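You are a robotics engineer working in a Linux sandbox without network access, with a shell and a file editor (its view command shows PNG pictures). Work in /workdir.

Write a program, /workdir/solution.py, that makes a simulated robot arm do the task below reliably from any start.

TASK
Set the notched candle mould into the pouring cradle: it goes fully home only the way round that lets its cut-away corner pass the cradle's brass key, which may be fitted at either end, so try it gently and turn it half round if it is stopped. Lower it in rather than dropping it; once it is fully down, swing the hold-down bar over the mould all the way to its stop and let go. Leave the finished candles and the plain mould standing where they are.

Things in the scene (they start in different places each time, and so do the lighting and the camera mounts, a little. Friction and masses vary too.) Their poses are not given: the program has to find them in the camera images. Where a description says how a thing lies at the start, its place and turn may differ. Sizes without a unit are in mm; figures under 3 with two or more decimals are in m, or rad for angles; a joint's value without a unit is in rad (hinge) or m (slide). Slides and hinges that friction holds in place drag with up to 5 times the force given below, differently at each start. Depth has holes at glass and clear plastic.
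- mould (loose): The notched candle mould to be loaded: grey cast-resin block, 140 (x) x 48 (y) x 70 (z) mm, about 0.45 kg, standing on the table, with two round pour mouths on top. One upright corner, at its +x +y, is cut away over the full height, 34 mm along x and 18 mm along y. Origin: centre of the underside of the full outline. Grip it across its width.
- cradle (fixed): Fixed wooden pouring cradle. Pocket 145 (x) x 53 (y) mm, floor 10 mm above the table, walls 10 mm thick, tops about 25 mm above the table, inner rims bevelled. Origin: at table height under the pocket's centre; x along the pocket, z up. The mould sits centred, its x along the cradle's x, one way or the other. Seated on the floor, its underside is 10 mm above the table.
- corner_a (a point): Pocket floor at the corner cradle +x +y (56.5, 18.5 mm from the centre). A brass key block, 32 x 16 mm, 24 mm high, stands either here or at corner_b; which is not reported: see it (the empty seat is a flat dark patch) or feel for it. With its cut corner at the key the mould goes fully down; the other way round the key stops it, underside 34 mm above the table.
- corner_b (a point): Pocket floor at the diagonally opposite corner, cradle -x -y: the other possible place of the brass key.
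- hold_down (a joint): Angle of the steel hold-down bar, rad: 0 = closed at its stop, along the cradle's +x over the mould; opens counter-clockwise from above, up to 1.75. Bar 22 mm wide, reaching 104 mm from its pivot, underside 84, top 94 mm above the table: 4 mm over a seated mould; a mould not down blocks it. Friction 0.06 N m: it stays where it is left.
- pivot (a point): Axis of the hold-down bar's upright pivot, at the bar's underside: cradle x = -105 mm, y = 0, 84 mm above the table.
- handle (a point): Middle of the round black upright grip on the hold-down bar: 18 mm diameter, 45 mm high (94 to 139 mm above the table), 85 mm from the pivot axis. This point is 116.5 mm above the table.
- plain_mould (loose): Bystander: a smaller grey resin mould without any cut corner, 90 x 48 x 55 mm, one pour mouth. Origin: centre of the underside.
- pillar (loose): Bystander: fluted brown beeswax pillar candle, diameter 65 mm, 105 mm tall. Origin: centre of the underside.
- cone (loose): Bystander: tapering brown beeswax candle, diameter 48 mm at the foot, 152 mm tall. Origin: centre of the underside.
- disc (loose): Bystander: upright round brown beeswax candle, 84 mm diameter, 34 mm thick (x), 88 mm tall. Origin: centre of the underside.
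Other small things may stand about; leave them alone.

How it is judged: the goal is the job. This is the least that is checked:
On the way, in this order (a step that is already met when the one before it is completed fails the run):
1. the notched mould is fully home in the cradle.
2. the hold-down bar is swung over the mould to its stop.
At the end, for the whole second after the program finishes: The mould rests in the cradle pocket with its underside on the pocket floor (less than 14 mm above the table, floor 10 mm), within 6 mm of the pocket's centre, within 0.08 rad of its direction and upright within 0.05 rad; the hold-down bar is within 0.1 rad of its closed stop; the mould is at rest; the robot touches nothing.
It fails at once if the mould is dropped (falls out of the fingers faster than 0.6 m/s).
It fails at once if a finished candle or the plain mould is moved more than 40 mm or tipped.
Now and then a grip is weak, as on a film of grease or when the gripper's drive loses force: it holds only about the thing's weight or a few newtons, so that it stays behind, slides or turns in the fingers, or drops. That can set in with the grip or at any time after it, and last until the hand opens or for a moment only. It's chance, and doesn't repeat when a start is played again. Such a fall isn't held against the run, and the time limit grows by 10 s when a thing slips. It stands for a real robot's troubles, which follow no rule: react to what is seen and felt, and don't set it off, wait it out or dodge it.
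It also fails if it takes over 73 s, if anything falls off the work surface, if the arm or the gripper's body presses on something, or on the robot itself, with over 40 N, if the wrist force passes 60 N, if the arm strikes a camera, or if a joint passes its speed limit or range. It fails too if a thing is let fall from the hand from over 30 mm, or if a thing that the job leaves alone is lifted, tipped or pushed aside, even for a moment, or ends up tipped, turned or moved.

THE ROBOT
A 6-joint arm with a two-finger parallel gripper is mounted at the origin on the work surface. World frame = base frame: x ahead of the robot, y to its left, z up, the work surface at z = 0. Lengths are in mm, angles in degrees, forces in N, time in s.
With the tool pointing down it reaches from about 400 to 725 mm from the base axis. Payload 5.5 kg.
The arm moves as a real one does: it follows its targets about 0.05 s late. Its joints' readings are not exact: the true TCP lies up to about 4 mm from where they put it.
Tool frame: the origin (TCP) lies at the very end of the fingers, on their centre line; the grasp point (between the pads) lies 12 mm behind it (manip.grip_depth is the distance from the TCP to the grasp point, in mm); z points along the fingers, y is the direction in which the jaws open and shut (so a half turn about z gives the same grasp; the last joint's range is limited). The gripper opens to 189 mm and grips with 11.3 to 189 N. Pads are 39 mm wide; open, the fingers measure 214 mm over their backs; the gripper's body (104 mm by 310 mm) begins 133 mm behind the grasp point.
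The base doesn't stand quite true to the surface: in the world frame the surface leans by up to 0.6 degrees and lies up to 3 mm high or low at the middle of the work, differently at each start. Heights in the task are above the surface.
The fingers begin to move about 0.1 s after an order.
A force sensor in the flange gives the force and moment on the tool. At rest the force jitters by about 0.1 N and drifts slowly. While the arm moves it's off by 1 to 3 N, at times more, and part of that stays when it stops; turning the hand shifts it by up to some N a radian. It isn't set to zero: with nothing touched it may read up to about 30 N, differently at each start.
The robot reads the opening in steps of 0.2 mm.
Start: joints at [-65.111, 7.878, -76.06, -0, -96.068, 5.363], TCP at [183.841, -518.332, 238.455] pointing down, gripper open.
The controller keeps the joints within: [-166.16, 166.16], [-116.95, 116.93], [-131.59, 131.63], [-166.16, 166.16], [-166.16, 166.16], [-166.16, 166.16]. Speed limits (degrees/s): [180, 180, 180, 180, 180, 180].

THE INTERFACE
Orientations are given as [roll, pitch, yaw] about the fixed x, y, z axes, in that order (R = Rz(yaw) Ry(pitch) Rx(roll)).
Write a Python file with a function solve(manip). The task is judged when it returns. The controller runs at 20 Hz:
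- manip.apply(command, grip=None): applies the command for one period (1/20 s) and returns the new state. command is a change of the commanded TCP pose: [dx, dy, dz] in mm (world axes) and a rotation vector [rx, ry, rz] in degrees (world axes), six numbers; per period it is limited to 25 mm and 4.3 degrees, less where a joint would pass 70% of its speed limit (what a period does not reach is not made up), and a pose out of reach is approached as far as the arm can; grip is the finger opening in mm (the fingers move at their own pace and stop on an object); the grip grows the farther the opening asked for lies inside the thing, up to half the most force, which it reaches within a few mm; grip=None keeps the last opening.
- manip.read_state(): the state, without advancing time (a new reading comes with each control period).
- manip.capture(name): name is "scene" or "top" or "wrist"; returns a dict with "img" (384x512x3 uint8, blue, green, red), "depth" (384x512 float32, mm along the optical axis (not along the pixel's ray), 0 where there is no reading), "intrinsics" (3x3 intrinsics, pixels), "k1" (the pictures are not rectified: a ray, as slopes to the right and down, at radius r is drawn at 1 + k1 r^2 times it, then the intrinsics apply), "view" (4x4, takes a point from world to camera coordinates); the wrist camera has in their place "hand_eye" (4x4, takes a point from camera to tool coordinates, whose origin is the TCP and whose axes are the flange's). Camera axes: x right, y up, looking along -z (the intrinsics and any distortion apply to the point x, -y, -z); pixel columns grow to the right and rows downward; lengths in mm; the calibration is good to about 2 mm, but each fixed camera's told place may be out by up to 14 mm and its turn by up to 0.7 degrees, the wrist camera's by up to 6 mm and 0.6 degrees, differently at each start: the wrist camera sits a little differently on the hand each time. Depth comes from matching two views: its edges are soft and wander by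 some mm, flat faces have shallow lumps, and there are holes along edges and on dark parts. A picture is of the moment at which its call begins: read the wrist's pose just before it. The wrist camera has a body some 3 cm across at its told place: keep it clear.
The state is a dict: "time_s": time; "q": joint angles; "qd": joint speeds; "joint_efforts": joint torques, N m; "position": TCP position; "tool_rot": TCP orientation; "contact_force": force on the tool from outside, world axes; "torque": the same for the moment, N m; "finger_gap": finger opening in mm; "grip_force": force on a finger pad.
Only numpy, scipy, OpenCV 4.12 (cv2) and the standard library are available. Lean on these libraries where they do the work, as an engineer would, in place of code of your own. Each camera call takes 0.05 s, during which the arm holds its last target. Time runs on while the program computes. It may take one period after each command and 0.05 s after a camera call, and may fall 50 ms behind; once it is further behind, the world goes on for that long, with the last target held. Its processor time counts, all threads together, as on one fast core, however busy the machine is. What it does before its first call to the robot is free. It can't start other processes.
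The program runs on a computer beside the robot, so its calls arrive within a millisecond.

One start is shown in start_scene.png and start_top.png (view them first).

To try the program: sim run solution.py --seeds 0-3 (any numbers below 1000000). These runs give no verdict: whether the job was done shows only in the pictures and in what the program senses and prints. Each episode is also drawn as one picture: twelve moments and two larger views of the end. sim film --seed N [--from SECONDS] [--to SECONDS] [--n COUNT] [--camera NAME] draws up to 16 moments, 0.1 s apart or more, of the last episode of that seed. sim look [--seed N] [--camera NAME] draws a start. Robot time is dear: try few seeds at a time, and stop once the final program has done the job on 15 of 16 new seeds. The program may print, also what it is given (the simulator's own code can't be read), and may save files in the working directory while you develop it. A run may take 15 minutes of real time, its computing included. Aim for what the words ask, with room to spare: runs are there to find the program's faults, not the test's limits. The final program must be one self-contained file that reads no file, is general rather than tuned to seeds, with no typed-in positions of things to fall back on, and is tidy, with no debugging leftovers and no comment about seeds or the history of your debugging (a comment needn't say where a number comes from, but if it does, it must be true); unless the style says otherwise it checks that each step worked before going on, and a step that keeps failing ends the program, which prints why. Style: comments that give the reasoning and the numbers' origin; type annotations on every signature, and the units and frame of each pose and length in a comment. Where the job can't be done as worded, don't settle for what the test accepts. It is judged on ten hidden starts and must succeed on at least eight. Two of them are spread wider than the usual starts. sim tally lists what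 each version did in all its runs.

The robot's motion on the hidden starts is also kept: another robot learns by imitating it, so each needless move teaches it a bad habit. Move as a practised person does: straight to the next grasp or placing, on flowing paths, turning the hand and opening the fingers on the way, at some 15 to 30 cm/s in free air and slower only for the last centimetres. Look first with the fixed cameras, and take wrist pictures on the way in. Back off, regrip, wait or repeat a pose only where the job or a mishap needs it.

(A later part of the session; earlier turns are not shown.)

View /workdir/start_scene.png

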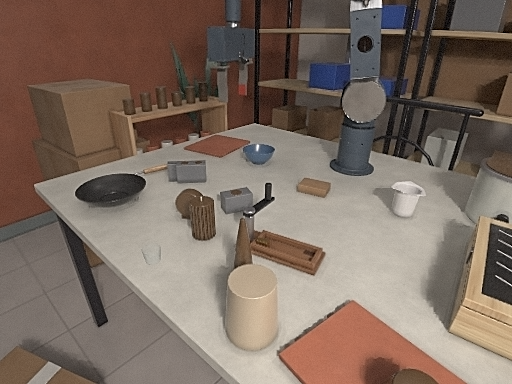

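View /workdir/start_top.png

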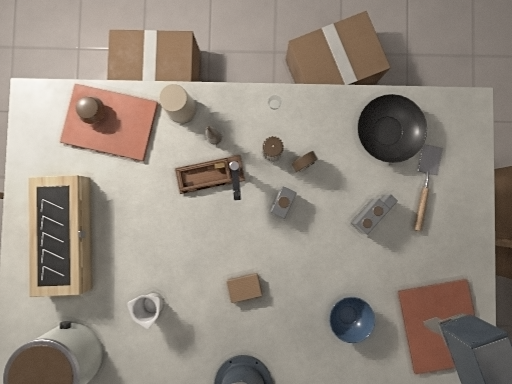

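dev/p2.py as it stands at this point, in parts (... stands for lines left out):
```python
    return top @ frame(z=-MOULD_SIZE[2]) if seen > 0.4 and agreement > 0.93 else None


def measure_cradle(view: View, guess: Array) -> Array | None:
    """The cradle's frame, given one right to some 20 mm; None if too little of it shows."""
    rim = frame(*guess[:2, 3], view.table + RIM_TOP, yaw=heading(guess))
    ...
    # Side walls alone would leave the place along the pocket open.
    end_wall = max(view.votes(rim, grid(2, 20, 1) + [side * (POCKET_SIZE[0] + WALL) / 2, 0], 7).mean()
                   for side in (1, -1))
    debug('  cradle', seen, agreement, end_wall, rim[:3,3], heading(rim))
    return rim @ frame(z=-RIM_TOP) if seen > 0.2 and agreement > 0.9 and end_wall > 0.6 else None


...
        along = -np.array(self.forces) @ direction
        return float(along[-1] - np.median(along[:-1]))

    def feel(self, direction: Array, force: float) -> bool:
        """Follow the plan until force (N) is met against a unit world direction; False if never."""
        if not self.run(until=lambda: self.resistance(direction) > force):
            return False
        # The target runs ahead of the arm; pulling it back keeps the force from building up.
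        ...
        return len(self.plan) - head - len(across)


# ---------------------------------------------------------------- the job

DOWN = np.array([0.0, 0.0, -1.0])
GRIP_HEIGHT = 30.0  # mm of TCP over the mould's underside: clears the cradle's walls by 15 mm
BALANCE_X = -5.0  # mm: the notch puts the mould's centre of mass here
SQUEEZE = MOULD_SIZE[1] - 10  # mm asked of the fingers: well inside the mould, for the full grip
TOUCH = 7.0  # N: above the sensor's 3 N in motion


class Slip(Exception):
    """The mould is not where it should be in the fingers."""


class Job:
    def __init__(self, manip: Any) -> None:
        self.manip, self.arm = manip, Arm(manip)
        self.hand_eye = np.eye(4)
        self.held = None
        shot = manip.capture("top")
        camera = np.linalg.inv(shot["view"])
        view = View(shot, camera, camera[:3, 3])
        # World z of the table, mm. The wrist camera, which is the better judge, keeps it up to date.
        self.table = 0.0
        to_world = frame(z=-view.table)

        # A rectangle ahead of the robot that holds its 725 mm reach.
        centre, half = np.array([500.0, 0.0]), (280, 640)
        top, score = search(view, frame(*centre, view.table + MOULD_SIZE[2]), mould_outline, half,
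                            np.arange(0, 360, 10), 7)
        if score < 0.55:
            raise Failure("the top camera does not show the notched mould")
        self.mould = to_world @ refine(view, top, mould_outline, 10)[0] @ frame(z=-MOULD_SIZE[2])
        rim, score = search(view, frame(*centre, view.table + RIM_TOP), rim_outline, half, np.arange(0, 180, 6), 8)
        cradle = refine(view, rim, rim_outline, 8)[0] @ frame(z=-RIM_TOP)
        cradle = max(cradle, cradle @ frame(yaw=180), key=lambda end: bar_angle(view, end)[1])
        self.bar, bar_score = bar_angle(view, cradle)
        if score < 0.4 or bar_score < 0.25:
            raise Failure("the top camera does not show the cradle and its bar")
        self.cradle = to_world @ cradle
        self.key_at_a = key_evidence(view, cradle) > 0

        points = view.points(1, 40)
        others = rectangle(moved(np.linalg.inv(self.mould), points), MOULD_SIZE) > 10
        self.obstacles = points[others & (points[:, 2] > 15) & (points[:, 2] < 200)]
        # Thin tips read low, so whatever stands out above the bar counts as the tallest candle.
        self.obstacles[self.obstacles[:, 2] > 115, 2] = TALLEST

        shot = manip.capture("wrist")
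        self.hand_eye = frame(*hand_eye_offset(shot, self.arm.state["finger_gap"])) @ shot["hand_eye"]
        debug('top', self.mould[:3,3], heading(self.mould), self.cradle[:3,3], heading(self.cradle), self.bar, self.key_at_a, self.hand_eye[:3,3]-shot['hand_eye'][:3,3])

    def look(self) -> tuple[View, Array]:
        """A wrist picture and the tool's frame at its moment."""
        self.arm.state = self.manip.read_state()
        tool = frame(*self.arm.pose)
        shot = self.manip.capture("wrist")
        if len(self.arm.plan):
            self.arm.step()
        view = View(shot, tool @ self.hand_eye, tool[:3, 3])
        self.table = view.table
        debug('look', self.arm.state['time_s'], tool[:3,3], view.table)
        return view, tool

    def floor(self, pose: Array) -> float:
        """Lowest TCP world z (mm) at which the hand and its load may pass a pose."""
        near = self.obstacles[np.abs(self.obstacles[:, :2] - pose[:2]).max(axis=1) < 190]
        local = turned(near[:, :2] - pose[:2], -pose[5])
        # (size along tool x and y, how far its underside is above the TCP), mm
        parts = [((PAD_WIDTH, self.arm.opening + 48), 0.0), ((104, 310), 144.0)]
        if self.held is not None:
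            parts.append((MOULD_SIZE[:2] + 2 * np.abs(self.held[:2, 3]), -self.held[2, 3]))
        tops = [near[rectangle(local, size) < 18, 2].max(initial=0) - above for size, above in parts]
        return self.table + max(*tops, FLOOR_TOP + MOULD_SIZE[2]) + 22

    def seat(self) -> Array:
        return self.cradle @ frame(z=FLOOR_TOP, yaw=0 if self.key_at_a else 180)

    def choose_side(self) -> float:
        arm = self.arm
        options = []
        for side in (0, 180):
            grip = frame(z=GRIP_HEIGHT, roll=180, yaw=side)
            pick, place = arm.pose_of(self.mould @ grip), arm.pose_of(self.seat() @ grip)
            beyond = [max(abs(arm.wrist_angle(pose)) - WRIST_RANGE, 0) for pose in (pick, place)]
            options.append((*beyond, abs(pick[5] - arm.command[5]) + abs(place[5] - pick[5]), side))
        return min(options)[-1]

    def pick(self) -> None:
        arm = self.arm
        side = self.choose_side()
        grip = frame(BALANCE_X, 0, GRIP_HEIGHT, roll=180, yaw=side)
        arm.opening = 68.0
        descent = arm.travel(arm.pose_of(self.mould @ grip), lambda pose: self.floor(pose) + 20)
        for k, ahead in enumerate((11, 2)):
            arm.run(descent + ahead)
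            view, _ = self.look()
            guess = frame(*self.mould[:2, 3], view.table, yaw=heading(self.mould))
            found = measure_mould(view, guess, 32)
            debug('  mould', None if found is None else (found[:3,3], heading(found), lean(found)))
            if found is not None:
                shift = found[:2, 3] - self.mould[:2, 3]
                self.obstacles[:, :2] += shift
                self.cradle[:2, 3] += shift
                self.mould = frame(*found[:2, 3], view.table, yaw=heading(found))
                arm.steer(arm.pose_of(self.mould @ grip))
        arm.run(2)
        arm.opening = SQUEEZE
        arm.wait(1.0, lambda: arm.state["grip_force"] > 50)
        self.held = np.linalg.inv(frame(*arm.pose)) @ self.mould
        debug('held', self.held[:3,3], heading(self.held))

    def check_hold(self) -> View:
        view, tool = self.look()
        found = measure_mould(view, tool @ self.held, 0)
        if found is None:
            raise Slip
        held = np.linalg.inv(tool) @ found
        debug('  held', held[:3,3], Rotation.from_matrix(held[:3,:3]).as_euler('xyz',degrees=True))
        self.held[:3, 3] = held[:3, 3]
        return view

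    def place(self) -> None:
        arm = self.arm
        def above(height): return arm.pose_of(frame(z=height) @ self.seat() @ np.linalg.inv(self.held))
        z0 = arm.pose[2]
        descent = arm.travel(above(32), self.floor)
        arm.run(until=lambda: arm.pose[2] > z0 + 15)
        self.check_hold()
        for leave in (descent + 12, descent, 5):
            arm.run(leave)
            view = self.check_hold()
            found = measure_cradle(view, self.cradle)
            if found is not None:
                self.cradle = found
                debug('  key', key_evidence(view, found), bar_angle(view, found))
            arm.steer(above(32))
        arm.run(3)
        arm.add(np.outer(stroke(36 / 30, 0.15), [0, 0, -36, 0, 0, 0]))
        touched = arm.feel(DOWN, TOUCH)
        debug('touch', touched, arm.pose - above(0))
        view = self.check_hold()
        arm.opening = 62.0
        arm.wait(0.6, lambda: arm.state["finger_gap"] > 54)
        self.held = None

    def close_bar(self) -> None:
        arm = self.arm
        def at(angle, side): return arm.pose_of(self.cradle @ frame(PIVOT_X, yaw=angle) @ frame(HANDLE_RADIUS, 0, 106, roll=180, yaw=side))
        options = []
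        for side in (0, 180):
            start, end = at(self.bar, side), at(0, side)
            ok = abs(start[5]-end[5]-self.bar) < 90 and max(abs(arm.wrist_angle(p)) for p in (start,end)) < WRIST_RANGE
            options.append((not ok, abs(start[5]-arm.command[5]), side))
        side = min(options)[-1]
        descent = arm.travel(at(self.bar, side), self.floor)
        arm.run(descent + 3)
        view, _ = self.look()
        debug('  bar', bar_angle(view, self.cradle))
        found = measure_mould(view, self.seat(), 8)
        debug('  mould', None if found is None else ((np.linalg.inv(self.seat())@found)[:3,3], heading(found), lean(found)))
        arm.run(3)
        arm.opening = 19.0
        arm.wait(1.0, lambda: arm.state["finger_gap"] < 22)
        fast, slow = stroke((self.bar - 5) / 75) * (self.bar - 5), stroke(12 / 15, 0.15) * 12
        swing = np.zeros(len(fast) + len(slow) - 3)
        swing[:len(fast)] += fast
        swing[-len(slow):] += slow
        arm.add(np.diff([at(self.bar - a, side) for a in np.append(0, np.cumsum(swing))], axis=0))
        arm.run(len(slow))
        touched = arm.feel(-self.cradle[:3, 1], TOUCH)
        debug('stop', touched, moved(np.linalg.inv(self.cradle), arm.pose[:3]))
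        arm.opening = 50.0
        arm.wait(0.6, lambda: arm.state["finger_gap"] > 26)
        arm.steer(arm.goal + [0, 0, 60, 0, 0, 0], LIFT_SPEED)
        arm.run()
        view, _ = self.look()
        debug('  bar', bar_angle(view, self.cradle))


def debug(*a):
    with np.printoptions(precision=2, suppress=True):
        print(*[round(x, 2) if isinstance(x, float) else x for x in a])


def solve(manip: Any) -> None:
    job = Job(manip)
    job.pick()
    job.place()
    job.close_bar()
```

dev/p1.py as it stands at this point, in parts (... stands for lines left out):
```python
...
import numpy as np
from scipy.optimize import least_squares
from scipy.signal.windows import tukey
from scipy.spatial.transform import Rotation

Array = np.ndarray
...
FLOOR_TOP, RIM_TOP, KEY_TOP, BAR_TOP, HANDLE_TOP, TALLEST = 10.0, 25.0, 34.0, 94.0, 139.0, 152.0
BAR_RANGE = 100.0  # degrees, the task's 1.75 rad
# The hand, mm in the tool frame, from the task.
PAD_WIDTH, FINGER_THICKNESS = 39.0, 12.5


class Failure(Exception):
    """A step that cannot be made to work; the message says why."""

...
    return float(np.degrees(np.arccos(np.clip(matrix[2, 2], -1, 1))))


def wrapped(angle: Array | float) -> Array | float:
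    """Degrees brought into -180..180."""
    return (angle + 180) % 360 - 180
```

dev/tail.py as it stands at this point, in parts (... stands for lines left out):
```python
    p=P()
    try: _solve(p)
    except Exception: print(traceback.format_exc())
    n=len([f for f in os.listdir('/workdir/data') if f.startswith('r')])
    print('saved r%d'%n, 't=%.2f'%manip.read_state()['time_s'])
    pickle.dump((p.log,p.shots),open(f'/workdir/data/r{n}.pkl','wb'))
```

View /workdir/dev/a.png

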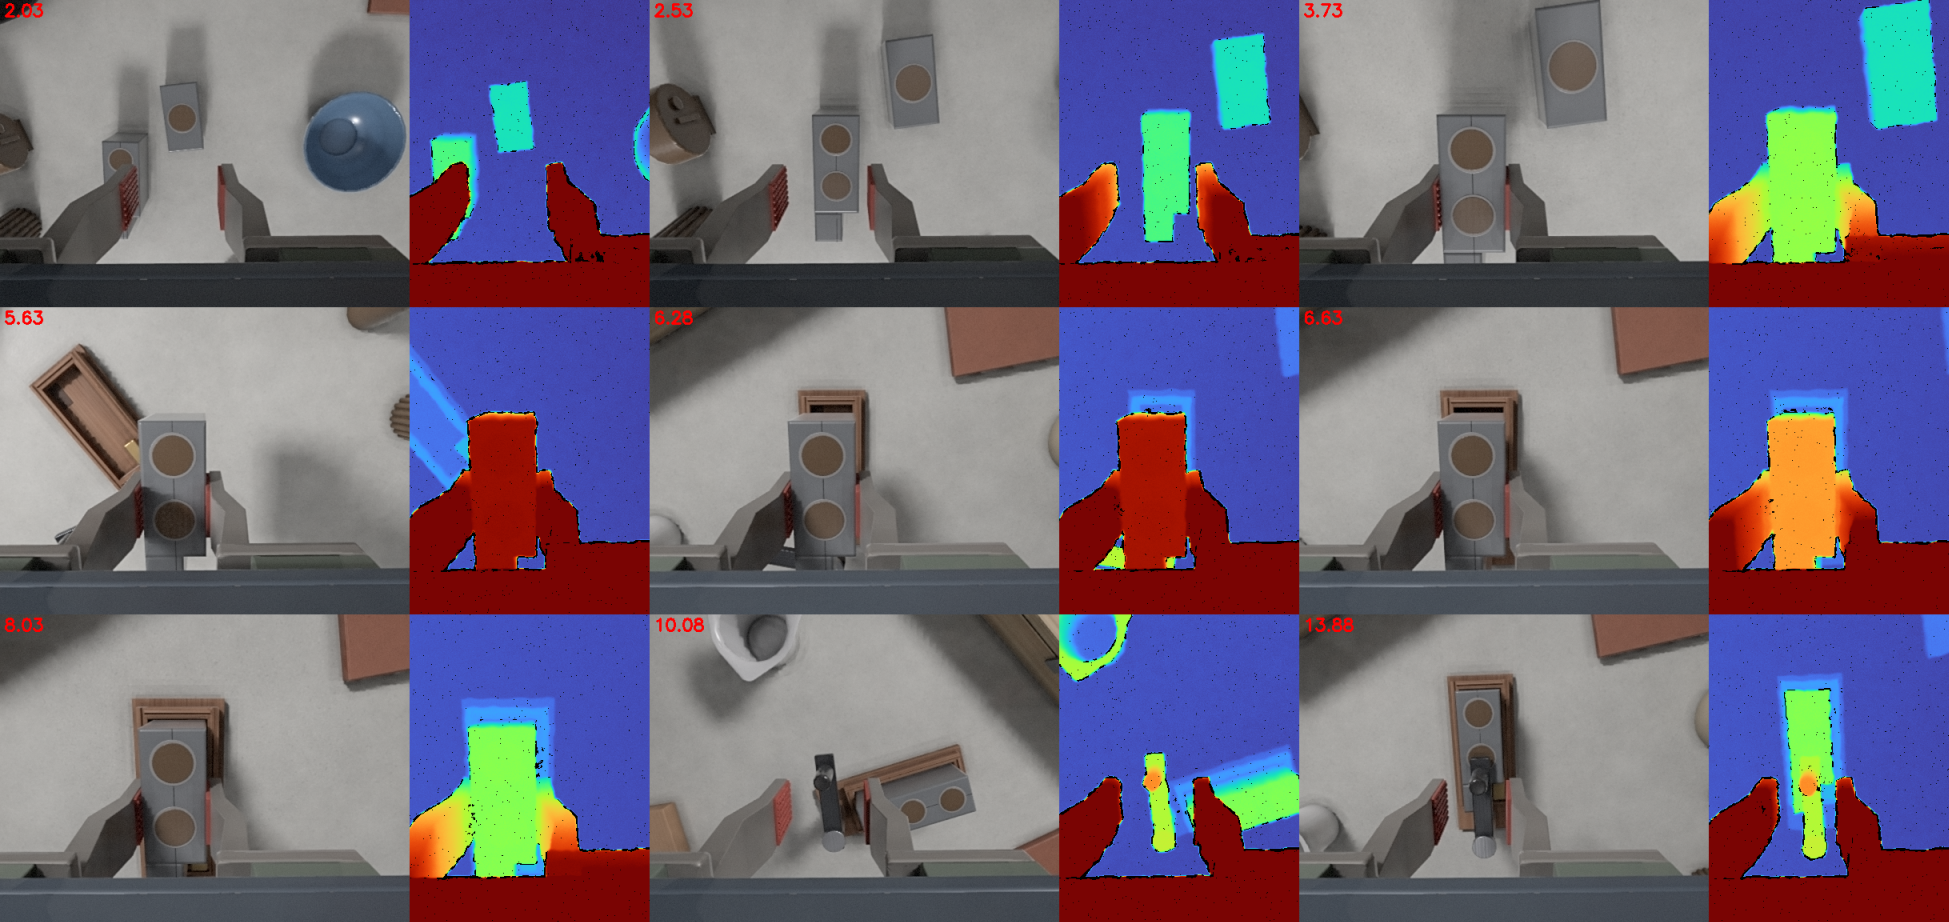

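```bash
cd /workdir; python3 - <<'E'
p1=open('dev/p1.py').read(); p2=open('dev/p2.py').read()
p2=p2[:p2.index('# ---------------------------------------------------------------- the job')]
p2=p2.replace("    debug('  cradle', seen, agreement, end_wall, rim[:3,3], heading(rim))\n","    debug('  cradle', seen, agreement, end_wall, rim[:3,3], heading(rim))  #DBG\n")
p2=p2.replace('''def measure_cradle(''','''def find_fallen_mould(view: View, known: Array) -> Array | None:
    """The frame of the mould, top up but perhaps leaning, anywhere in a view.

    known: (n, 3) world x, world y and height (mm) of the things that were there before.
    """
    points = view.points(3, 12)
    points = points[(points[:, 2] > RIM_TOP + 15) & (points[:, 2] < HANDLE_TOP)]
    points = points[KDTree(known).query(points, distance_upper_bound=10)[0] > 10]
    tree, best = KDTree(points), (0.5, None)
    untried = np.ones(len(points), bool)
    for index in np.random.default_rng(0).permutation(len(points))[:40]:
        patch = points[tree.query_ball_point(points[index], 15)] - points[index]
        if not untried[index] or len(patch) < 25:
            continue
        face = frame(*points[index]) @ onto_plane(fit_plane(patch, (20, 3)))
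        local = moved(np.linalg.inv(face), points)
        flat = (np.abs(local[:, 2]) < 3) & (np.linalg.norm(local, axis=1) < 70)
        untried &= ~flat
        if lean(face) < 35:
            top, score = search(view, frame(z=view.table) @ face, mould_outline, (72, 72), np.arange(0, 360, 8), 6)
            found = measure_mould(view, top @ frame(z=-MOULD_SIZE[2]), 0) if score > best[0] else None
            best = best if found is None else (score, found)
    return best[1]


def measure_cradle(''')
p1=p1.replace("from scipy.spatial.transform","from scipy.spatial import KDTree\nfrom scipy.spatial.transform")
p3='''# ---------------------------------------------------------------- the job

UP = np.array([0.0, 0.0, 1.0, 0.0, 0.0, 0.0])  # a pose step of 1 mm
DOWN = np.array([0.0, 0.0, -1.0])
GRIP_HEIGHT = 30.0  # mm from the mould's underside to the TCP: 15 mm over the walls when seated
BALANCE_X = -5.0  # mm, mould frame: the notch puts the centre of mass here
SQUEEZE = MOULD_SIZE[1] - 10  # mm asked of the fingers: well inside the mould, for the full grip
TOUCH = 7.0  # N: clear of the 3 N that the sensor may be off in motion
# The arm is stiff: a touch at 28 mm/s was measured to build 30 N before it stopped.
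TRY_SPEED, TOUCH_SPEED = 25.0, 10.0  # mm/s where a touch is possible, and where one is expected
TRIES = 4


class Slip(Exception):
    """The mould has left the fingers, or hangs in them too badly to go on."""


class Job:
    """What is known about the scene, and the steps of the task."""

    def __init__(self, manip: Any) -> None:
        """Find everything with the top camera, and calibrate the wrist camera on the fingers."""
        self.manip, self.arm = manip, Arm(manip)
        shot = manip.capture("top")
        camera = np.linalg.inv(shot["view"])
        view = View(shot, camera, camera[:3, 3])
        # The world's z = 0 is nearer to the table than this camera can tell.
        self.table = 0.0  # world z of the table, mm; each wrist picture renews it
        lowered = frame(z=-view.table)
        centre, half = (500, 0), (280, 640)  # world, mm: the table ahead, a little past the arm's reach

        top, score = search(view, frame(*centre, view.table + MOULD_SIZE[2]), mould_outline, half,
                            np.arange(0, 360, 10), 7)
        if score < 0.55:
            raise Failure("the top camera does not show the notched mould")
        self.mould = lowered @ refine(view, top, mould_outline, 10)[0] @ frame(z=-MOULD_SIZE[2])
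        self.held: Array | None = None  # the mould's frame in the tool's, while it is gripped

        rim, score = search(view, frame(*centre, view.table + RIM_TOP), rim_outline, half, np.arange(0, 180, 6), 8)
        cradle = refine(view, rim, rim_outline, 8)[0] @ frame(z=-RIM_TOP)
        # The rim looks the same both ways round; the bar tells its ends apart.
        cradle = max(cradle, cradle @ frame(yaw=180), key=lambda way: bar_angle(view, way)[1])
        self.bar, bar_score = bar_angle(view, cradle)  # degrees from the stop
        if score < 0.4 or bar_score < 0.25:
            raise Failure("the top camera does not show the cradle and its bar")
        self.cradle = lowered @ cradle
        self.key_at_a = key_evidence(view, cradle) > 0

        # All else on the table, as world x, world y and height, mm. Anything over 200 mm is the robot.
        points = view.points(1, 40)
        apart = rectangle(moved(np.linalg.inv(self.mould), points), MOULD_SIZE) > 10
        self.obstacles = points[apart & (points[:, 2] > 15) & (points[:, 2] < 200)]
        self.aligned = False  # whether the top camera's offset has been taken out of all this

        shot = manip.capture("wrist")
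        self.hand_eye = frame(*hand_eye_offset(shot, self.arm.state["finger_gap"])) @ shot["hand_eye"]
        debug('top', self.mould[:3,3], heading(self.mould), self.cradle[:3,3], heading(self.cradle), self.bar, self.key_at_a, self.hand_eye[:3,3]-shot['hand_eye'][:3,3])  #DBG

    def look(self) -> tuple[View, Array]:
        """A wrist picture, and the tool's frame at its moment."""
        self.arm.state = self.manip.read_state()
        tool = frame(*self.arm.pose)
        shot = self.manip.capture("wrist")
        if len(self.arm.plan):
            self.arm.step()  # keep moving while the picture is worked on
        view = View(shot, tool @ self.hand_eye, tool[:3, 3])
        self.table = view.table
        debug('look', self.arm.state['time_s'], tool[:3,3], view.table)  #DBG
        return view, tool

    def floor(self, pose: Array) -> float:
        """Lowest TCP world z (mm) at which the hand and its load may pass a pose."""
        near = self.obstacles[np.abs(self.obstacles[:, :2] - pose[:2]).max(axis=1) < 190]
        local = turned(near[:, :2] - pose[:2], -pose[5])
        # Each part's size along tool x and y, and its underside's height over the TCP, mm.
        parts = [(np.array([PAD_WIDTH, self.arm.opening + 2 * KNUCKLE_THICKNESS]), 0.0), (BODY_SIZE, BODY_HEIGHT)]
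        if self.held is not None:
            # The load gets 10 mm more: it may slide down in the fingers.
            parts.append((MOULD_SIZE[:2] + 2 * np.abs(self.held[:2, 3]), -self.overhang() - 10))
        tops = [near[rectangle(local, size) < 16, 2].max(initial=0) - above for size, above in parts]
        # The top camera reads a candle's thin tip some 15 mm low; 25 mm still clears it.
        return self.table + max(*tops, FLOOR_TOP + MOULD_SIZE[2]) + 25

    def overhang(self) -> float:
        """How far (mm) the held mould's lowest corner reaches past the TCP along the fingers."""
        return float(self.held[2, 3] + np.abs(self.held[2, :2]) @ MOULD_SIZE[:2] / 2)

    def seat(self) -> Array:
        """The mould's frame when it is home, with its notch at the key."""
        return self.cradle @ frame(z=FLOOR_TOP, yaw=0 if self.key_at_a else 180)

    def is_home(self, mould: Array) -> bool:
        """Whether a measured mould frame lies on the pocket's floor (the rim would hold it 15 mm up)."""
        off = np.linalg.inv(self.seat()) @ mould
        return bool(abs(off[2, 3]) < 3.5 and lean(off) < 2.5 and np.linalg.norm(off[:2, 3]) < 7)

    # -- picking up

    def grip_side(self) -> float:
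        """The tool's yaw on the mould, 0 or 180 degrees: the one that keeps the last joint in
        range at both ends of the carry, or else that turns it least."""
        arm, options = self.arm, []
        for side in (0.0, 180.0):
            grip = frame(z=GRIP_HEIGHT, roll=180, yaw=side)
            pick, place = arm.pose_of(self.mould @ grip), arm.pose_of(self.seat() @ grip)
            beyond = [max(abs(arm.wrist_angle(pose)) - WRIST_RANGE, 0) for pose in (pick, place)]
            options.append((max(beyond), abs(pick[5] - arm.command[5]) + abs(place[5] - pick[5]), side))
        return min(options)[-1]

    def grip_place(self, points: Array) -> tuple[Array, float]:
        """Where the TCP should grip (mm, mould frame) among the points (n, 3; world x, world y,
        height; mm), and the play (mm) that leaves on each face of each finger."""
        local = moved(np.linalg.inv(self.mould), points + [0, 0, self.table])
        local = local[(np.abs(rectangle(local, MOULD_SIZE) - 35) < 29) & (local[:, 2] < 170)]
        options = []
        # The higher grip passes over the plain mould (55 mm) if that stands too near.
        for height, penalty in ((GRIP_HEIGHT, 0.0), (59.0, 7.0)):
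            x, y, z = local[local[:, 2] > height - 2].T
            thickness = np.interp(z - height, [50, 85], [FINGER_THICKNESS, KNUCKLE_THICKNESS])
            # The pads stay on the full-width part, which ends at the notch, x = 36.
            for along in BALANCE_X + np.arange(-30, 21, 5):
                beside = np.abs(x - along) < PAD_WIDTH / 2 + 7
                room = (np.abs(y) - MOULD_SIZE[1] / 2 - thickness)[beside]
                play = min(np.partition(np.append(room, [99] * 3), 2)[2] / 2, 10.0)  # two stray points don't count
                options.append((play - penalty - 0.12 * abs(along - BALANCE_X), along, height, play))
        _, along, height, play = max(options)
        return np.array([along, 0, height]), float(max(play, 2.5))

    def sight_mould(self) -> Array | None:
        """Renew the loose mould's frame from a wrist picture. Returns the points seen
        (n, 3; world x, world y, height; mm), or None if the mould did not show."""
        view, tool = self.look()
        found = measure_mould(view, self.mould, 32)
        debug('  mould', None if found is None else (found[:3,3], heading(found), lean(found)))  #DBG
        if found is None:
            return None
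        if not self.aligned:
            # The top camera is out by much the same all over the table.
            shift = found[:2, 3] - self.mould[:2, 3]
            self.obstacles[:, :2] += shift
            self.cradle[:2, 3] += shift
            self.aligned = True
        self.mould = levelled(found)
        points = view.points(2, 12)
        return points[points[:, 2] + view.table < tool[2, 3] - 12]  # not the fingers

    def pick(self) -> None:
        """Go to the mould, looking on the way in, and grip it across its width."""
        arm, side = self.arm, self.grip_side()

        def grip_pose(place: Array) -> Array:
            """The pose that puts the TCP at a place (mm, mould frame)."""
            return arm.pose_of(self.mould @ frame(*place, roll=180, yaw=side))

        arm.opening = 100.0  # wide enough for the camera to see the mould between the fingers
        place = np.array([BALANCE_X, 0, MOULD_SIZE[2] + 25])
        hover = max(self.floor(grip_pose(place)), grip_pose(place)[2])
        descent = arm.travel(grip_pose(place) + UP * (hover - grip_pose(place)[2]),
                             lambda pose: max(self.floor(pose), hover + 40))
        seen = []
        for leave in (descent + 5, 6, 0):
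            arm.run(leave)
            points = self.sight_mould()
            if points is not None:
                seen.append(points)
                place, play = self.grip_place(np.vstack(seen))
                debug('  grip', place, play)  #DBG
                arm.opening = MOULD_SIZE[1] + 2 * play
                over = grip_pose(place + [0, 0, (hover - grip_pose(place)[2]) / self.mould[2, 2]])
                arm.steer(over)
            if len(seen) == 2:
                break
        if not seen:
            raise Slip("the mould is not where it was last seen")

        # The tighter the gap, the longer the arm gets to settle and the slower it goes in.
        plunge = grip_pose(place) - arm.goal
        arm.add(np.outer(stroke(abs(plunge[2]) / (15 * play)), plunge), max(len(arm.plan) - int(0.7 * play), 0))
        arm.run(len(arm.plan) - 3)  # past the jolt of the picture
        if arm.feel(DOWN, 2 * TOUCH, leave=2):
            raise Slip("the fingers met something on the way down")
        arm.opening = SQUEEZE  # the fingers start two periods late
        arm.wait(1.0, lambda: arm.state["grip_force"] > 50)
        arm.run()
        self.held = np.linalg.inv(frame(*arm.pose)) @ self.mould
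        self.origin = self.mould
        if self.lost() or arm.state["grip_force"] < 50:
            self.held = None
            raise Slip("the grip did not take")

    # -- carrying and seating

    def lost(self) -> bool:
        """Whether the fingers have closed past the mould's width."""
        return self.arm.state["finger_gap"] < MOULD_SIZE[1] - 4

    def carry(self, leave: int) -> None:
        """Follow the plan until leave periods are left, minding the grip."""
        if self.arm.run(leave, self.lost):
            raise Slip("the mould left the fingers")

    def check_hold(self) -> View:
        """Renew the mould's frame in the hand from a wrist picture, and return the picture."""
        view, tool = self.look()
        guess = tool @ self.held
        found = measure_mould(view, guess, 0)
        if found is None:
            found = measure_mould(view, guess, 24)
        if found is None or self.lost():
            raise Slip("the mould left the fingers")
        self.mould, held = found, np.linalg.inv(tool) @ found
        # The pads keep the mould square across the jaws: it can only slide, and turn about them.
        side = 180 * round(heading(held) / 180)
        pitch = np.degrees(np.arctan2(-held[0, 2], -held[2, 2]))
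        self.held = frame(*held[:3, 3], pitch=pitch if abs(pitch) > 1.5 else 0) @ frame(roll=180, yaw=side)
        debug('  held', held[:3,3], Rotation.from_matrix(held[:3,:3]).as_euler('xyz',degrees=True), pitch)  #DBG
        # Tilting the hand further than this to level the mould would bring its body near the handle.
        if abs(pitch) > 15:
            raise Slip("the mould has turned in the fingers")
        return view

    def holding_at(self, mould: Array) -> Array:
        """The pose that brings the held mould to a frame."""
        return self.arm.pose_of(mould @ np.linalg.inv(self.held))

    def lower(self, drop: float) -> bool:
        """Run on from the plan into a gentle descent onto something expected drop (mm) below
        the plan's end; True if anything is felt."""
        arm = self.arm
        # Heights come out right to 2 mm: creep from 3 mm above to 4 mm below.
        for length, speed in ((max(drop - 3, 0), TRY_SPEED), (7, TOUCH_SPEED)):
            arm.add(np.outer(stroke(length / speed, 0.15), -length * UP), max(len(arm.plan) - 3, 0))
        return arm.feel(DOWN, TOUCH)

    def place(self) -> None:
        """Carry the mould to the cradle, lower it home and let go."""
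        arm = self.arm
        poised = KEY_TOP - FLOOR_TOP + 6  # mm above home: just clear of the key
        nudges = iter([(0, 0), (0, 2.5), (0, -2.5), (2.5, 0), (-2.5, 0)])  # mm in the pocket, its play
        nudge, turns = next(nudges), 0

        def above() -> Array:
            """The pose from which the mould is tried."""
            return self.holding_at(self.seat() @ frame(*nudge, poised))

        if abs(arm.wrist_angle(above())) > WRIST_RANGE + 2:
            raise Failure("the last joint cannot turn the mould the way the key needs")
        start, overhang = arm.pose[2], self.overhang()
        descent = arm.travel(above(), self.floor)
        # Once the hand is 15 mm up, a mould that stays behind shows it, and can still be put straight back.
        arm.run(until=lambda: arm.pose[2] > start + 15)
        self.check_hold()
        if self.overhang() > overhang + 6:
            raise Slip("the mould stayed behind as the hand rose")

        while True:
            sighted = False
            for leave in (descent + 3, 5):
                self.carry(leave)
                found = measure_cradle(self.check_hold(), self.cradle)
                if found is not None:
                    self.cradle, sighted = found, True
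                arm.steer(above())
            if not sighted:
                raise Failure("the wrist camera does not show the cradle where the top camera put it")
            self.carry(3)
            touched = self.lower(poised)
            debug('touch', touched, arm.pose - above() + UP*poised, arm.forces[-1]-arm.forces[0])  #DBG
            self.check_hold()
            if self.is_home(self.mould):
                break
            if self.mould[2, 3] - self.table > (KEY_TOP + RIM_TOP) / 2 and turns < 2:
                print("stopped at the key's height: turning the mould half round")
                self.key_at_a, turns = not self.key_at_a, turns + 1
            else:
                print("stopped at the rim: trying again a little aside")
                nudge = next(nudges, None)
                if nudge is None:
                    raise Failure("the mould will not go down into the pocket")
            descent = arm.travel(above(), self.floor)
        self.release(72.0)

    def release(self, opening: float) -> None:
        """Open the fingers to an opening (mm) and wait until they are most of the way there."""
        arm = self.arm
        enough = (arm.state["finger_gap"] + opening) / 2
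        arm.opening, self.held = opening, None
        if not arm.wait(1.0, lambda: arm.state["finger_gap"] > enough):
            raise Failure("the fingers do not open")

    def recover(self) -> None:
        """After a slip: get the mould standing free, and find out where it is."""
        arm = self.arm
        arm.brake()
        arm.run()
        if self.held is not None and not self.lost():
            # Put it down where it came from: that place is known to be free.
            level = frame(*(frame(*arm.pose) @ self.held)[:3, 3])
            goal = arm.pose_of(self.origin @ frame(z=self.overhang() + 6, roll=180, yaw=heading(self.held)))
            if np.linalg.norm((goal - arm.pose)[:2]) > 25:
                arm.travel(goal, self.floor)
                arm.run(3)
            self.lower(arm.goal[2] - self.overhang() - self.origin[2, 3])
        if not self.lost():
            self.release(MOULD_SIZE[1] + 8)
        self.held = None
        arm.steer(arm.pose_of(frame(*arm.goal[:2], self.table + 200, roll=180, yaw=arm.goal[5])), LIFT_SPEED)
        arm.run(6)
        arm.opening = 185.0
        arm.run()
        arm.wait(0.3)
        found = find_fallen_mould(self.look()[0], self.obstacles)
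        if found is None:
            raise Failure("the mould is not to be seen standing top up")
        self.mould = levelled(found)

    # -- the hold-down bar

    def handle_pose(self, angle: float, side: float) -> Array:
        """The pose around the handle at a bar angle, with the tool turned by side from the bar (degrees)."""
        # 15 mm over the bar: the arm sags by up to 5 mm as it swings.
        return self.arm.pose_of(self.cradle @ frame(PIVOT_X, yaw=angle)
                                @ frame(HANDLE_RADIUS, 0, BAR_TOP + 15, roll=180, yaw=side))

    def handle_side(self) -> float:
        """The tool's turn from the bar (degrees). With the jaws along the swing a pad pushes
        the handle squarely; a skew is taken only to keep the last joint in range."""
        arm, options = self.arm, []
        for skew in (0, -15, 15, -30, 30):
            for side in (skew, skew + 180):
                start, end = self.handle_pose(self.bar, side), self.handle_pose(-5, side)
                in_range = max(abs(arm.wrist_angle(start)), abs(arm.wrist_angle(end))) < WRIST_RANGE
                if in_range and 0 < start[5] - end[5] < 180:
                    options.append((abs(skew), abs(start[5] - arm.command[5]), side))
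        return min(options)[-1]

    def close_bar(self) -> bool:
        """Swing the bar to its stop and let go; True if it is then seen to be there."""
        arm, side = self.arm, self.handle_side()
        descent = arm.travel(self.handle_pose(self.bar, side), self.floor)
        arm.run(descent + 2)
        view, _ = self.look()
        angle, score = bar_angle(view, self.cradle)
        debug('  bar', angle, score)  #DBG
        if score > 0.4:
            self.bar = angle
        # Aim 1 degree to the closing side, so the fingers never press the bar against its open end.
        arm.steer(self.handle_pose(self.bar - 1, side))
        arm.run(3)
        # 1 mm of play round the 18 mm handle: an arc that is a little off then strains nothing.
        arm.opening = 19.0
        arm.wait(1.0, lambda: arm.state["finger_gap"] < 23)

        # Briskly to 4 degrees short of the stop, then slowly until it is felt.
        brisk = max(self.bar - 5, 0)
        fast, slow = brisk * stroke(brisk / TURN_SPEED), 10 * stroke(10 / 9, 0.15)
        swept = np.cumsum(np.pad(fast, (1, len(slow) - 3)) + np.pad(slow, (len(fast) - 2, 0)))
        arm.add(np.diff([self.handle_pose(self.bar - 1 - angle, side) for angle in swept], axis=0))
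        # The bar's own drag is 3.5 N at most and the sensor shifts by some N as the hand turns.
        free = arm.forces[-1]
        if arm.run(len(slow) - 2, lambda: np.linalg.norm(arm.forces[-1] - free) > 25):
            arm.plan = arm.plan[:0]
        stopped = arm.feel(-self.cradle[:3, 1], TOUCH)
        debug('stop', stopped, moved(np.linalg.inv(self.cradle), arm.pose[:3]), arm.forces[-1]-arm.forces[0])  #DBG
        self.release(50.0)
        arm.steer(arm.goal + UP * (HANDLE_TOP - BAR_TOP + 10), LIFT_SPEED)
        arm.run()
        view, _ = self.look()
        self.bar, score = bar_angle(view, self.cradle)
        debug('  bar', self.bar, score)  #DBG
        return score > 0.4 and self.bar < 2.5


def seat_mould(job: Job) -> None:
    """Get the mould home, starting over from wherever a slip leaves it."""
    for _ in range(TRIES):
        try:
            job.pick()
            job.place()
            return
        except Slip as slip:
            print(f"{slip}: finding it again")
            job.recover()
            if job.is_home(job.mould):
                return
    raise Failure("the mould keeps slipping")


def solve(manip: Any) -> None:
    """Do the task, or print why it could not be done."""
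    try:
        job = Job(manip)
        seat_mould(job)
        if not any(job.close_bar() for _ in range(TRIES)):
            raise Failure("the bar does not reach its stop")
    except Failure as failure:
        print(f"giving up: {failure}")
'''
s=p1+p2+p3
s=s.replace('''PAD_WIDTH, FINGER_THICKNESS = 39.0, 12.5
''','''PAD_WIDTH, FINGER_THICKNESS = 39.0, 12.5
BODY_SIZE, BODY_HEIGHT = np.array([104.0, 310.0]), 145.0
KNUCKLE_THICKNESS = 23.0  # a finger 85 mm behind the TCP, as the wrist camera shows it
''')
s=s.replace('''def wrapped(''','''def levelled(matrix: Array) -> Array:
    """A measured frame with its lean taken out, if that is small enough to be noise."""
    return frame(*matrix[:3, 3], yaw=heading(matrix)) if lean(matrix) < 2.5 else matrix


def wrapped(''')
s=s.replace('''    def feel(self, direction: Array, force: float) -> bool:
        """Follow the plan until force (N) is met against a unit world direction; False if never."""
        if not self.run(until=lambda: self.resistance(direction) > force):''','''    def feel(self, direction: Array, force: float, leave: int = 0) -> bool:
        """Like run, but stops dead, and returns True, if force (N) is met against a unit world direction."""
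        if not self.run(leave, lambda: self.resistance(direction) > force):''')
open('dev/sol.py','w').write(s)
t=open('dev/tail.py').read()
open('dev/tail.py','w').write('''

def debug(*a):
    with np.printoptions(precision=2, suppress=True):
        print(*[round(x, 2) if isinstance(x, float) else x for x in a])
'''+t)
E
cat dev/sol.py dev/tail.py > dev/run.py; sim run dev/run.py --seeds 3,5,8
```

```text
seed 3: ran (15.73 s, 0.08 s of it while the program computed)
  peaks (forces smoothed over 0.04 s; joint_speed as a share of its limit): {'wrist_N': 14.14, 'joint_speed': 0.46}
  printed:
    top [ 452.36 -219.63    0.  ] 132.11 [572.44 301.48   0.  ] 93.48 87.39 False [-1.12  0.8   2.16]
    look 1.93 [ 435.72 -246.43  179.32] -5.79
      mould (array([ 454.67, -217.22,   -5.3 ]), 131.7380215463073, 0.5053037166638119)
      grip [-5.  0. 30.] 10.0
    look 2.23 [ 458.07 -222.35  136.04] -5.52
      mould (array([ 455.69, -216.07,   -4.96]), 132.09845411922174, 0.46562196273080214)
      grip [-5.  0. 30.] 10.0
    look 3.78 [ 454.75 -218.15   43.26] -5.39
      held [-5.02 -0.35 30.05] [-179.82   -0.13 -179.58] 0.12
    look 6.28 [569.79 294.95 158.65] -2.8
      held [-4.97 -0.53 30.05] [ 179.56    0.08 -179.97] -0.08
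      cradle 0.43 0.99 0.99512196 [578.39 303.88  22.2 ] 93.31
    look 6.73 [580.69 311.23  92.29] -2.67
      held [-5.07 -0.4  30.09] [ 179.61   -0.02 -179.56] 0.02
      cradle 0.28 0.99 1.0 [578.35 303.89  22.33] 92.88
    touch True [  0.13  -0.13   0.78 359.98  -0.05  -0.  ] [-1.23 -1.86 10.52]
    look 8.33 [578.63 308.84  38.2 ] -2.63
      held [-4.85 -0.25 30.  ] [ 179.7    -0.05 -179.88] 0.05
    look 10.53 [501.42 201.41 167.13] -3.83
      bar 86.56 0.74
    stop True [-20.23  -1.14 109.03] [-8.62 -0.61  5.87]
    look 14.38 [580.9  283.9  161.86] -2.74
      bar 0.34 0.8
    saved r1 t=14.43
seed 5: ran (15.97 s, 0.07 s of it while the program computed)
  peaks (forces smoothed over 0.04 s; joint_speed as a share of its limit): {'wrist_N': 9.99, 'joint_speed': 0.47}
  printed:
    top [ 587.08 -314.23    0.  ] -12.29 [679.66 162.61   0.  ] 78.79 92.61 True [-5.42 -0.9  -2.06]
    look 2.12 [ 551.6  -325.72  175.05] -4.25
      mould (array([ 586.  , -307.5 ,   -3.96]), -14.71919468900255, 0.6614982192183134)
      grip [-5.  0. 30.] 10.0
    look 2.42 [ 584.41 -312.42  137.24] -4.22
      mould (array([ 585.63, -306.93,   -4.04]), -14.86486580679135, 0.3970260082610371)
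      grip [-5.  0. 30.] 10.0
    look 3.98 [ 576.62 -303.97   42.18] -4.35
      held [ 3.74 -0.72 30.35] [-179.81   -0.38    0.63] -0.37
    look 6.22 [675.38 152.52 166.32] -0.12
      held [ 3.15 -0.11 30.44] [179.81  -1.12   0.92] -1.12
      cradle 0.4 0.99 0.99512196 [676.25 173.82  24.88] 78.6
    look 6.92 [677.84 170.9   94.26] -0.17
      held [ 3.56 -1.13 30.46] [-179.55   -1.09    0.82] -1.09
      cradle 0.35 0.98 1.0 [675.13 174.68  24.83] 78.53
    touch True [  0.06   0.03   0.77 359.99  -0.07  -0.  ] [-1.44 -2.36  9.19]
    look 8.53 [675.59 171.    41.06] -0.27
      held [ 3.36 -0.5  30.37] [-179.83   -0.93    0.57] -0.93
    look 10.68 [572.99  89.9  166.36] -0.72
      bar 95.56 0.78
    stop True [-20.15  -1.72 109.07] [-6.9   4.15  3.9 ]
    look 14.62 [673.61 154.17 165.33] -0.12
      bar -1.42 0.82
    saved r2 t=14.68
seed 8: ran (15.73 s, 0.13 s of it while the program computed)
  peaks (forces smoothed over 0.04 s; joint_speed as a share of its limit): {'wrist_N': 11.54, 'joint_speed': 0.47}
  printed:
    top [ 575.63 -222.58    0.  ] 130.97 [537.96 207.8    0.  ] 102.81 77.65 True [ 0.94  2.89 -0.14]
    look 2.33 [ 550.25 -243.39  174.66] -2.31
      mould (array([ 568.53, -218.78,   -1.55]), 128.26145019662096, 0.40126747641997934)
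      grip [-5.  0. 30.] 10.0
    look 2.63 [ 579.32 -226.07  137.18] -2.27
      mould (array([ 568.86, -217.98,   -1.52]), 128.72081982017866, 0.3009849084431433)
      grip [-5.  0. 30.] 10.0
    look 4.18 [ 567.73 -220.49   45.08] -1.68
      held [-5.67  1.21 29.48] [-179.68   -0.12 -179.47] 0.11
    look 6.23 [533.16 195.28 182.01] -2.8
      held [-5.9   0.6  29.53] [ 179.78    0.01 -179.68] -0.01
      cradle 0.28 0.96 0.68292683 [526.79 215.93  22.2 ] 102.16
    look 6.78 [531.28 210.82  92.81] -2.27
      held [-5.81  1.19 29.57] [-179.95    0.02  179.86] -0.02
      cradle 0.32 0.97 0.96585363 [526.59 216.66  22.73] 101.44
    touch True [ 0.32 -0.58  1.3   0.02 -0.1   0.  ] [-2.69  0.06 11.37]
    look 8.33 [529.23 210.61  38.6 ] -1.93
      held [-5.91  0.73 29.54] [ 179.7    -0.11 -179.95] 0.11
    look 10.53 [465.93 119.88 165.71] -2.37
      bar 82.68 0.74
    stop True [-19.57  -2.2  109.09] [-8.37  3.92  5.34]
    look 14.38 [533.01 197.73 162.25] -2.64
      bar -1.61 0.74
    saved r3 t=14.43
seed 3 drawn, picture: /workdir/pics/film_17_3.png
seed 5 drawn, picture: /workdir/pics/film_17_5.png
seed 8 drawn, picture: /workdir/pics/film_17_8.png
3 run
```

View /workdir/pics/film_17_8.png

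```bash
cd /workdir; python3 - <<'E'
t=open('dev/tail.py').read()
t=t.replace("""    n=len([f for f in os.listdir('/workdir/data') if f.startswith('r')])
""","""    n=int.from_bytes(os.urandom(2),'big')
    g=[(s['time_s'],round(s['grip_force'])) for c,gr,s in p.log if gr<39 and gr>37 and 46<s['finger_gap']<48.3 and s['grip_force']<85]
    if len(g)>1: print('WEAK',len(g),g[:3],g[-1])
""")
open('dev/tail.py','w').write(t)
E
cat dev/sol.py dev/tail.py > dev/run.py; sim run dev/run.py --seeds 1,2,4,6,7,9 | grep -v -E "^    look|drawn"
```

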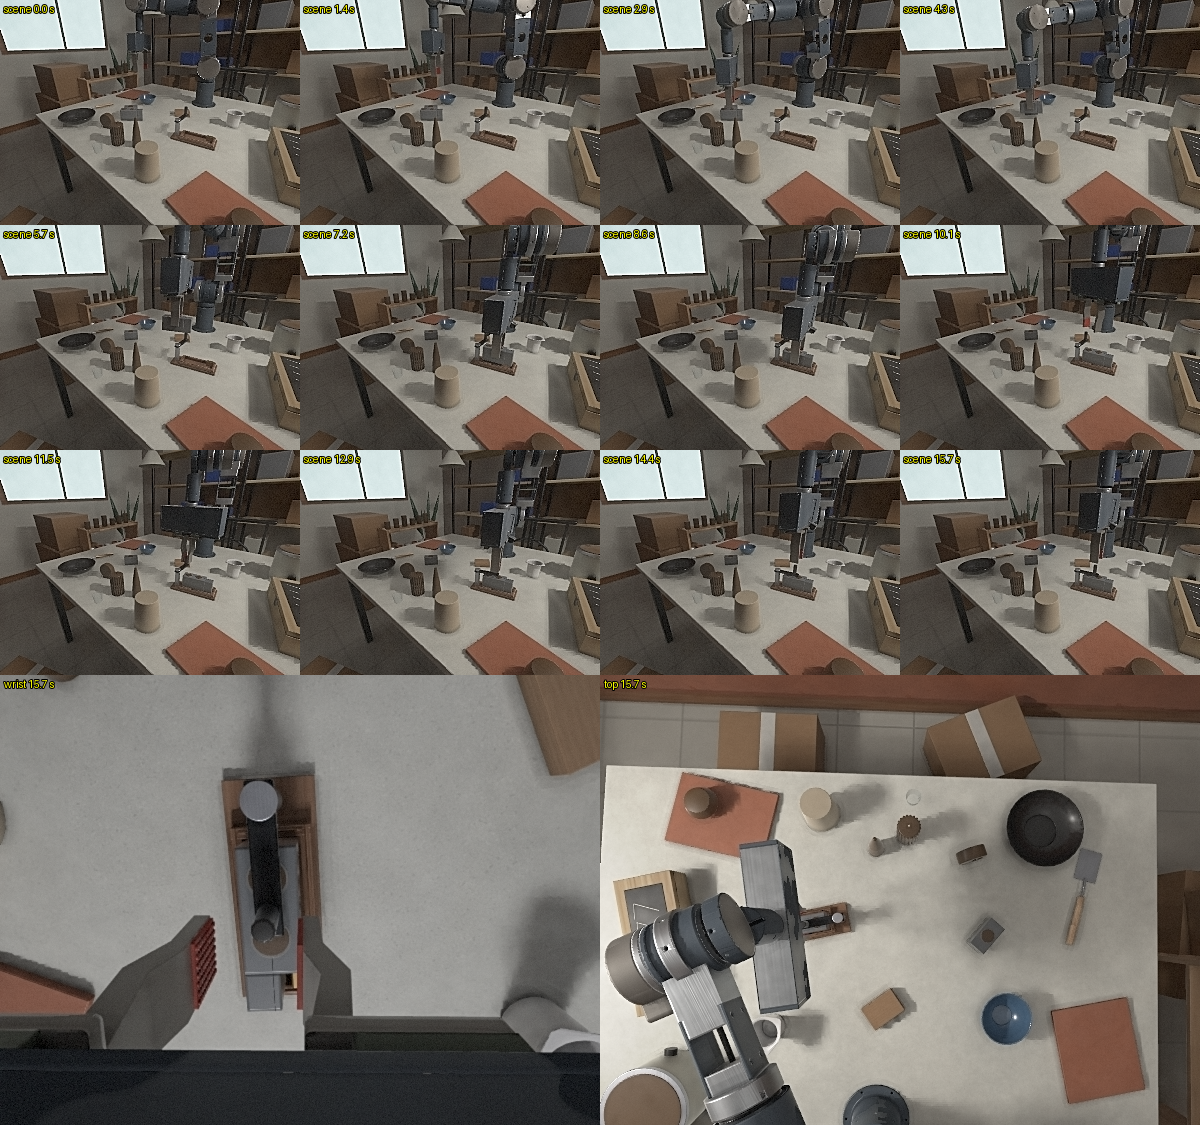

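```text
seed 1: ran (16.14 s, 0.09 s of it while the program computed)
  peaks (forces smoothed over 0.04 s; joint_speed as a share of its limit): {'wrist_N': 13.68, 'joint_speed': 0.49}
  printed:
    top [ 529.15 -264.76    0.  ] 121.78 [538.71 198.83   0.  ] 112.04 86.7 False [ 1.78  4.99 -0.34]
      mould (array([ 522.68, -274.84,   -0.08]), 120.13504589524953, 0.43512257452528597)
      grip [-5.  0. 30.] 10.0
      mould (array([ 521.51, -274.84,   -0.22]), 120.33652339810139, 0.6155498733798197)
      grip [-5.  0. 30.] 10.0
      held [-5.74  0.14 29.69] [179.81  -0.27 179.97] 0.27
      held [-6.13  0.57 29.59] [-178.89    0.47 -179.51] -0.48
      cradle 0.47 0.98 0.99512196 [534.23 195.46  23.79] 109.79
      held [-6.26  0.62 29.57] [-179.19    0.44  179.71] -0.43
      cradle 0.29 0.99 0.99512196 [532.1  194.74  24.05] 109.49
    touch True [  0.06  -0.17   1.97 359.99  -0.04   0.01] [-1.11 -1.67  8.98]
      held [-6.    0.41 29.56] [-179.29    0.35 -179.98] -0.35
      bar 90.84 0.79
    stop True [-19.74  -1.65 108.94] [-8.66 -2.87  4.92]
      bar -1.15 0.77
    saved r33543 t=14.84
seed 2: ran (19.83 s, 0.13 s of it while the program computed)
  peaks (forces smoothed over 0.04 s; joint_speed as a share of its limit): {'wrist_N': 16.11, 'joint_speed': 0.56}
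  printed:
    top [490.34 -87.05   0.  ] 19.54 [613.15 287.12   0.  ] 70.0 87.88 False [ 3.26 -0.6  -0.41]
      mould (array([482.12, -77.87,  -2.73]), 18.36997579495538, 0.24534662431658225)
      grip [-5.  0. 30.] 10.0
      mould (array([481.63, -76.9 ,  -2.54]), 18.26475514218004, 0.3590623415502021)
      grip [-5.  0. 30.] 10.0
      held [ 4.76  0.39 47.67] [179.48   0.06   0.04] 0.06
    the mould stayed behind as the hand rose: finding it again
      mould (array([478.66, -78.14,  -2.32]), 18.834220755245934, 0.46440840395975913)
      grip [-5.  0. 30.] 10.0
      mould (array([478.15, -77.73,  -2.5 ]), 18.363536766995818, 0.2747143381788587)
      grip [-5.  0. 30.] 10.0
      held [ 4.53  0.12 30.23] [179.87  -0.39   0.52] -0.39
      held [ 4.4  -0.65 30.26] [-179.27   -0.04    0.94] -0.03
      cradle 0.22 0.99 0.0 [606.79 295.91  25.11] 70.68
      held [ 4.62 -0.41 30.28] [-179.33   -0.04    0.62] -0.03
      cradle 0.41 0.98 0.99512196 [606.33 296.74  25.1 ] 70.39
    touch True [ -0.15   0.11   0.71 359.97  -0.02   0.01] [-1.42 -3.02  9.76]
      held [ 4.62  0.06 30.27] [-179.5    -0.17    0.06] -0.17
      bar 92.02 0.76
    stop True [-21.98  -1.83 104.63] [-9.04  5.67  3.01]
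      bar -0.74 0.79
    WEAK 7 [(3.9333, 50), (3.9833, 37), (4.0333, 36)] (4.2833, 36)
    saved r24271 t=18.53
seed 4: ran (17.23 s, 0.13 s of it while the program computed)
  peaks (forces smoothed over 0.04 s; joint_speed as a share of its limit): {'wrist_N': 15.2, 'joint_speed': 0.44}
  printed:
    top [710.53 -16.43   0.  ] 154.52 [576.95 297.69   0.  ] 70.13 91.63 False [-2.32  0.48 -3.54]
      mould (array([705.39, -18.8 ,   2.5 ]), 154.19244294142547, 0.6021791996512041)
      grip [-5.  0. 30.] 10.0
      mould (array([705.82, -17.28,   2.14]), 154.5551160190448, 0.6397261202696026)
      grip [-5.  0. 30.] 10.0
      held [-6.82 -0.12 31.02] [-179.95   -0.06 -179.75] 0.06
      held [-6.76 -0.51 31.  ] [-179.52    0.09 -179.21] -0.09
      cradle 0.22 0.98 1.0 [569.17 292.22  27.15] 71.13
      held [-6.75  0.03 30.97] [-179.26    0.14 -179.75] -0.14
      cradle 0.26 0.99 0.99512196 [567.63 292.52  26.84] 70.17
    touch True [  0.11  -0.15   0.25 359.99  -0.05   0.  ] [-1.06 -1.88  9.44]
      held [-6.36 -0.23 30.99] [-179.49   -0.01 -179.65] 0.01
      bar 90.19 0.78
    stop True [-20.18  -1.15 109.02] [-8.85  7.31  1.56]
      bar -0.33 0.8
    saved r64762 t=15.93
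seed 6: ran (16.58 s, 0.08 s of it while the program computed)
  peaks (forces smoothed over 0.04 s; joint_speed as a share of its limit): {'wrist_N': 12.45, 'joint_speed': 0.47}
  printed:
    top [615.22 -57.05   0.  ] -38.43 [520.13 192.2    0.  ] 84.27 93.32 True [-0.46 -0.75  3.74]
      mould (array([607.55, -58.83,   1.89]), -40.294532510244, 0.4803651909877833)
      grip [-5.  0. 30.] 10.0
      mould (array([607.32, -58.44,   1.73]), -39.98867981678584, 0.44521353168850075)
      grip [-5.  0. 30.] 10.0
      held [ 3.8   0.19 30.06] [180.    -0.42   0.2 ] -0.42
      held [ 3.58  0.71 30.09] [178.98  -1.08  -0.34] -1.08
      cradle 0.37 0.99 0.99512196 [517.75 189.25  27.37] 83.89
      held [ 3.15  0.6  30.1 ] [179.19  -1.12  -0.01] -1.12
      cradle 0.39 0.98 0.99512196 [517.25 189.81  27.45] 83.9
    touch True [  0.16  -0.18   1.13 359.98  -0.05   0.  ] [-1.   -1.36  8.92]
      held [ 3.65  0.28 30.05] [179.54  -0.89   0.13] -0.89
      bar 93.63 0.81
    stop True [-20.    -0.26 108.83] [-7.36  5.14  3.79]
      bar 0.51 0.79
    saved r39873 t=15.28
seed 7: ran (16.16 s, 0.06 s of it while the program computed)
  peaks (forces smoothed over 0.04 s; joint_speed as a share of its limit): {'wrist_N': 12.71, 'joint_speed': 0.43}
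  printed:
    top [ 513.14 -178.77    0.  ] 92.02 [478.03 354.32   0.  ] 77.2 81.35 False [-0.49  2.02  2.04]
      mould (array([ 523.61, -166.05,   -1.47]), 91.83014082679101, 0.32359645302631507)
      grip [-5.  0. 30.] 10.0
      mould (array([ 525.04, -165.42,   -1.38]), 92.18063599966182, 0.6994019270166644)
      grip [-5.  0. 30.] 10.0
      held [-6.95  0.28 30.04] [-179.79   -0.08 -179.67] 0.07
      held [-7.55 -0.14 29.95] [ 179.96    0.9  -179.36] -0.9
      cradle 0.42 1.0 0.99512196 [493.8  367.65  27.86] 76.34
      held [-7.79  0.   29.98] [-179.84    0.95 -179.51] -0.95
      cradle 0.3 0.97 0.9902439 [492.98 368.35  27.91] 76.02
    touch True [  0.16  -0.03   1.18 359.98  -0.06   0.  ] [-0.99 -1.16  7.74]
      held [-7.04 -0.17 30.02] [-179.96    0.62 -179.36] -0.62
      bar 84.32 0.74
    stop True [-20.11  -2.25 109.16] [-8.75  6.89  2.2 ]
      bar -1.27 0.75
    saved r46064 t=14.86
seed 9: ran (16.32 s, 0.07 s of it while the program computed)
  peaks (forces smoothed over 0.04 s; joint_speed as a share of its limit): {'wrist_N': 12.99, 'joint_speed': 0.47}
  printed:
    top [619.82 -87.97  -0.  ] 100.42 [634.14 208.45   0.  ] 102.61 89.3 True [-1.82 -1.94  1.01]
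      mould (array([597.3 , -97.39,  -1.06]), 102.24087909490275, 0.6213746448076104)
      grip [-5.  0. 30.] 10.0
      mould (array([594.86, -97.  ,  -1.24]), 101.96758444074172, 0.8287526263567122)
      grip [-5.  0. 30.] 10.0
      held [-4.68  0.6  30.19] [-179.95   -0.11  179.48] 0.11
      held [-5.09  0.93 30.18] [-179.69   -0.02  179.82] 0.02
      cradle 0.28 0.97 0.68292683 [609.76 200.48  22.29] 101.93
      held [-4.63  0.92 30.16] [-179.72    0.    179.5 ] -0.0
      cradle 0.31 0.97 1.0 [608.37 199.78  22.19] 102.37
    touch True [ 0.12 -0.15  0.83  0.02 -0.05  0.  ] [-1.27  0.88  6.29]
      held [-4.53  0.46 30.26] [179.68  -0.15 179.72] 0.15
      bar 93.09 0.78
    stop True [-19.92  -1.7  108.95] [-5.96 -6.45  2.69]
      bar -0.95 0.81
    WEAK 3 [(8.6167, 48), (8.6667, 40), (8.7167, 39)] (8.7167, 39)
    saved r41800 t=15.02
6 run
```

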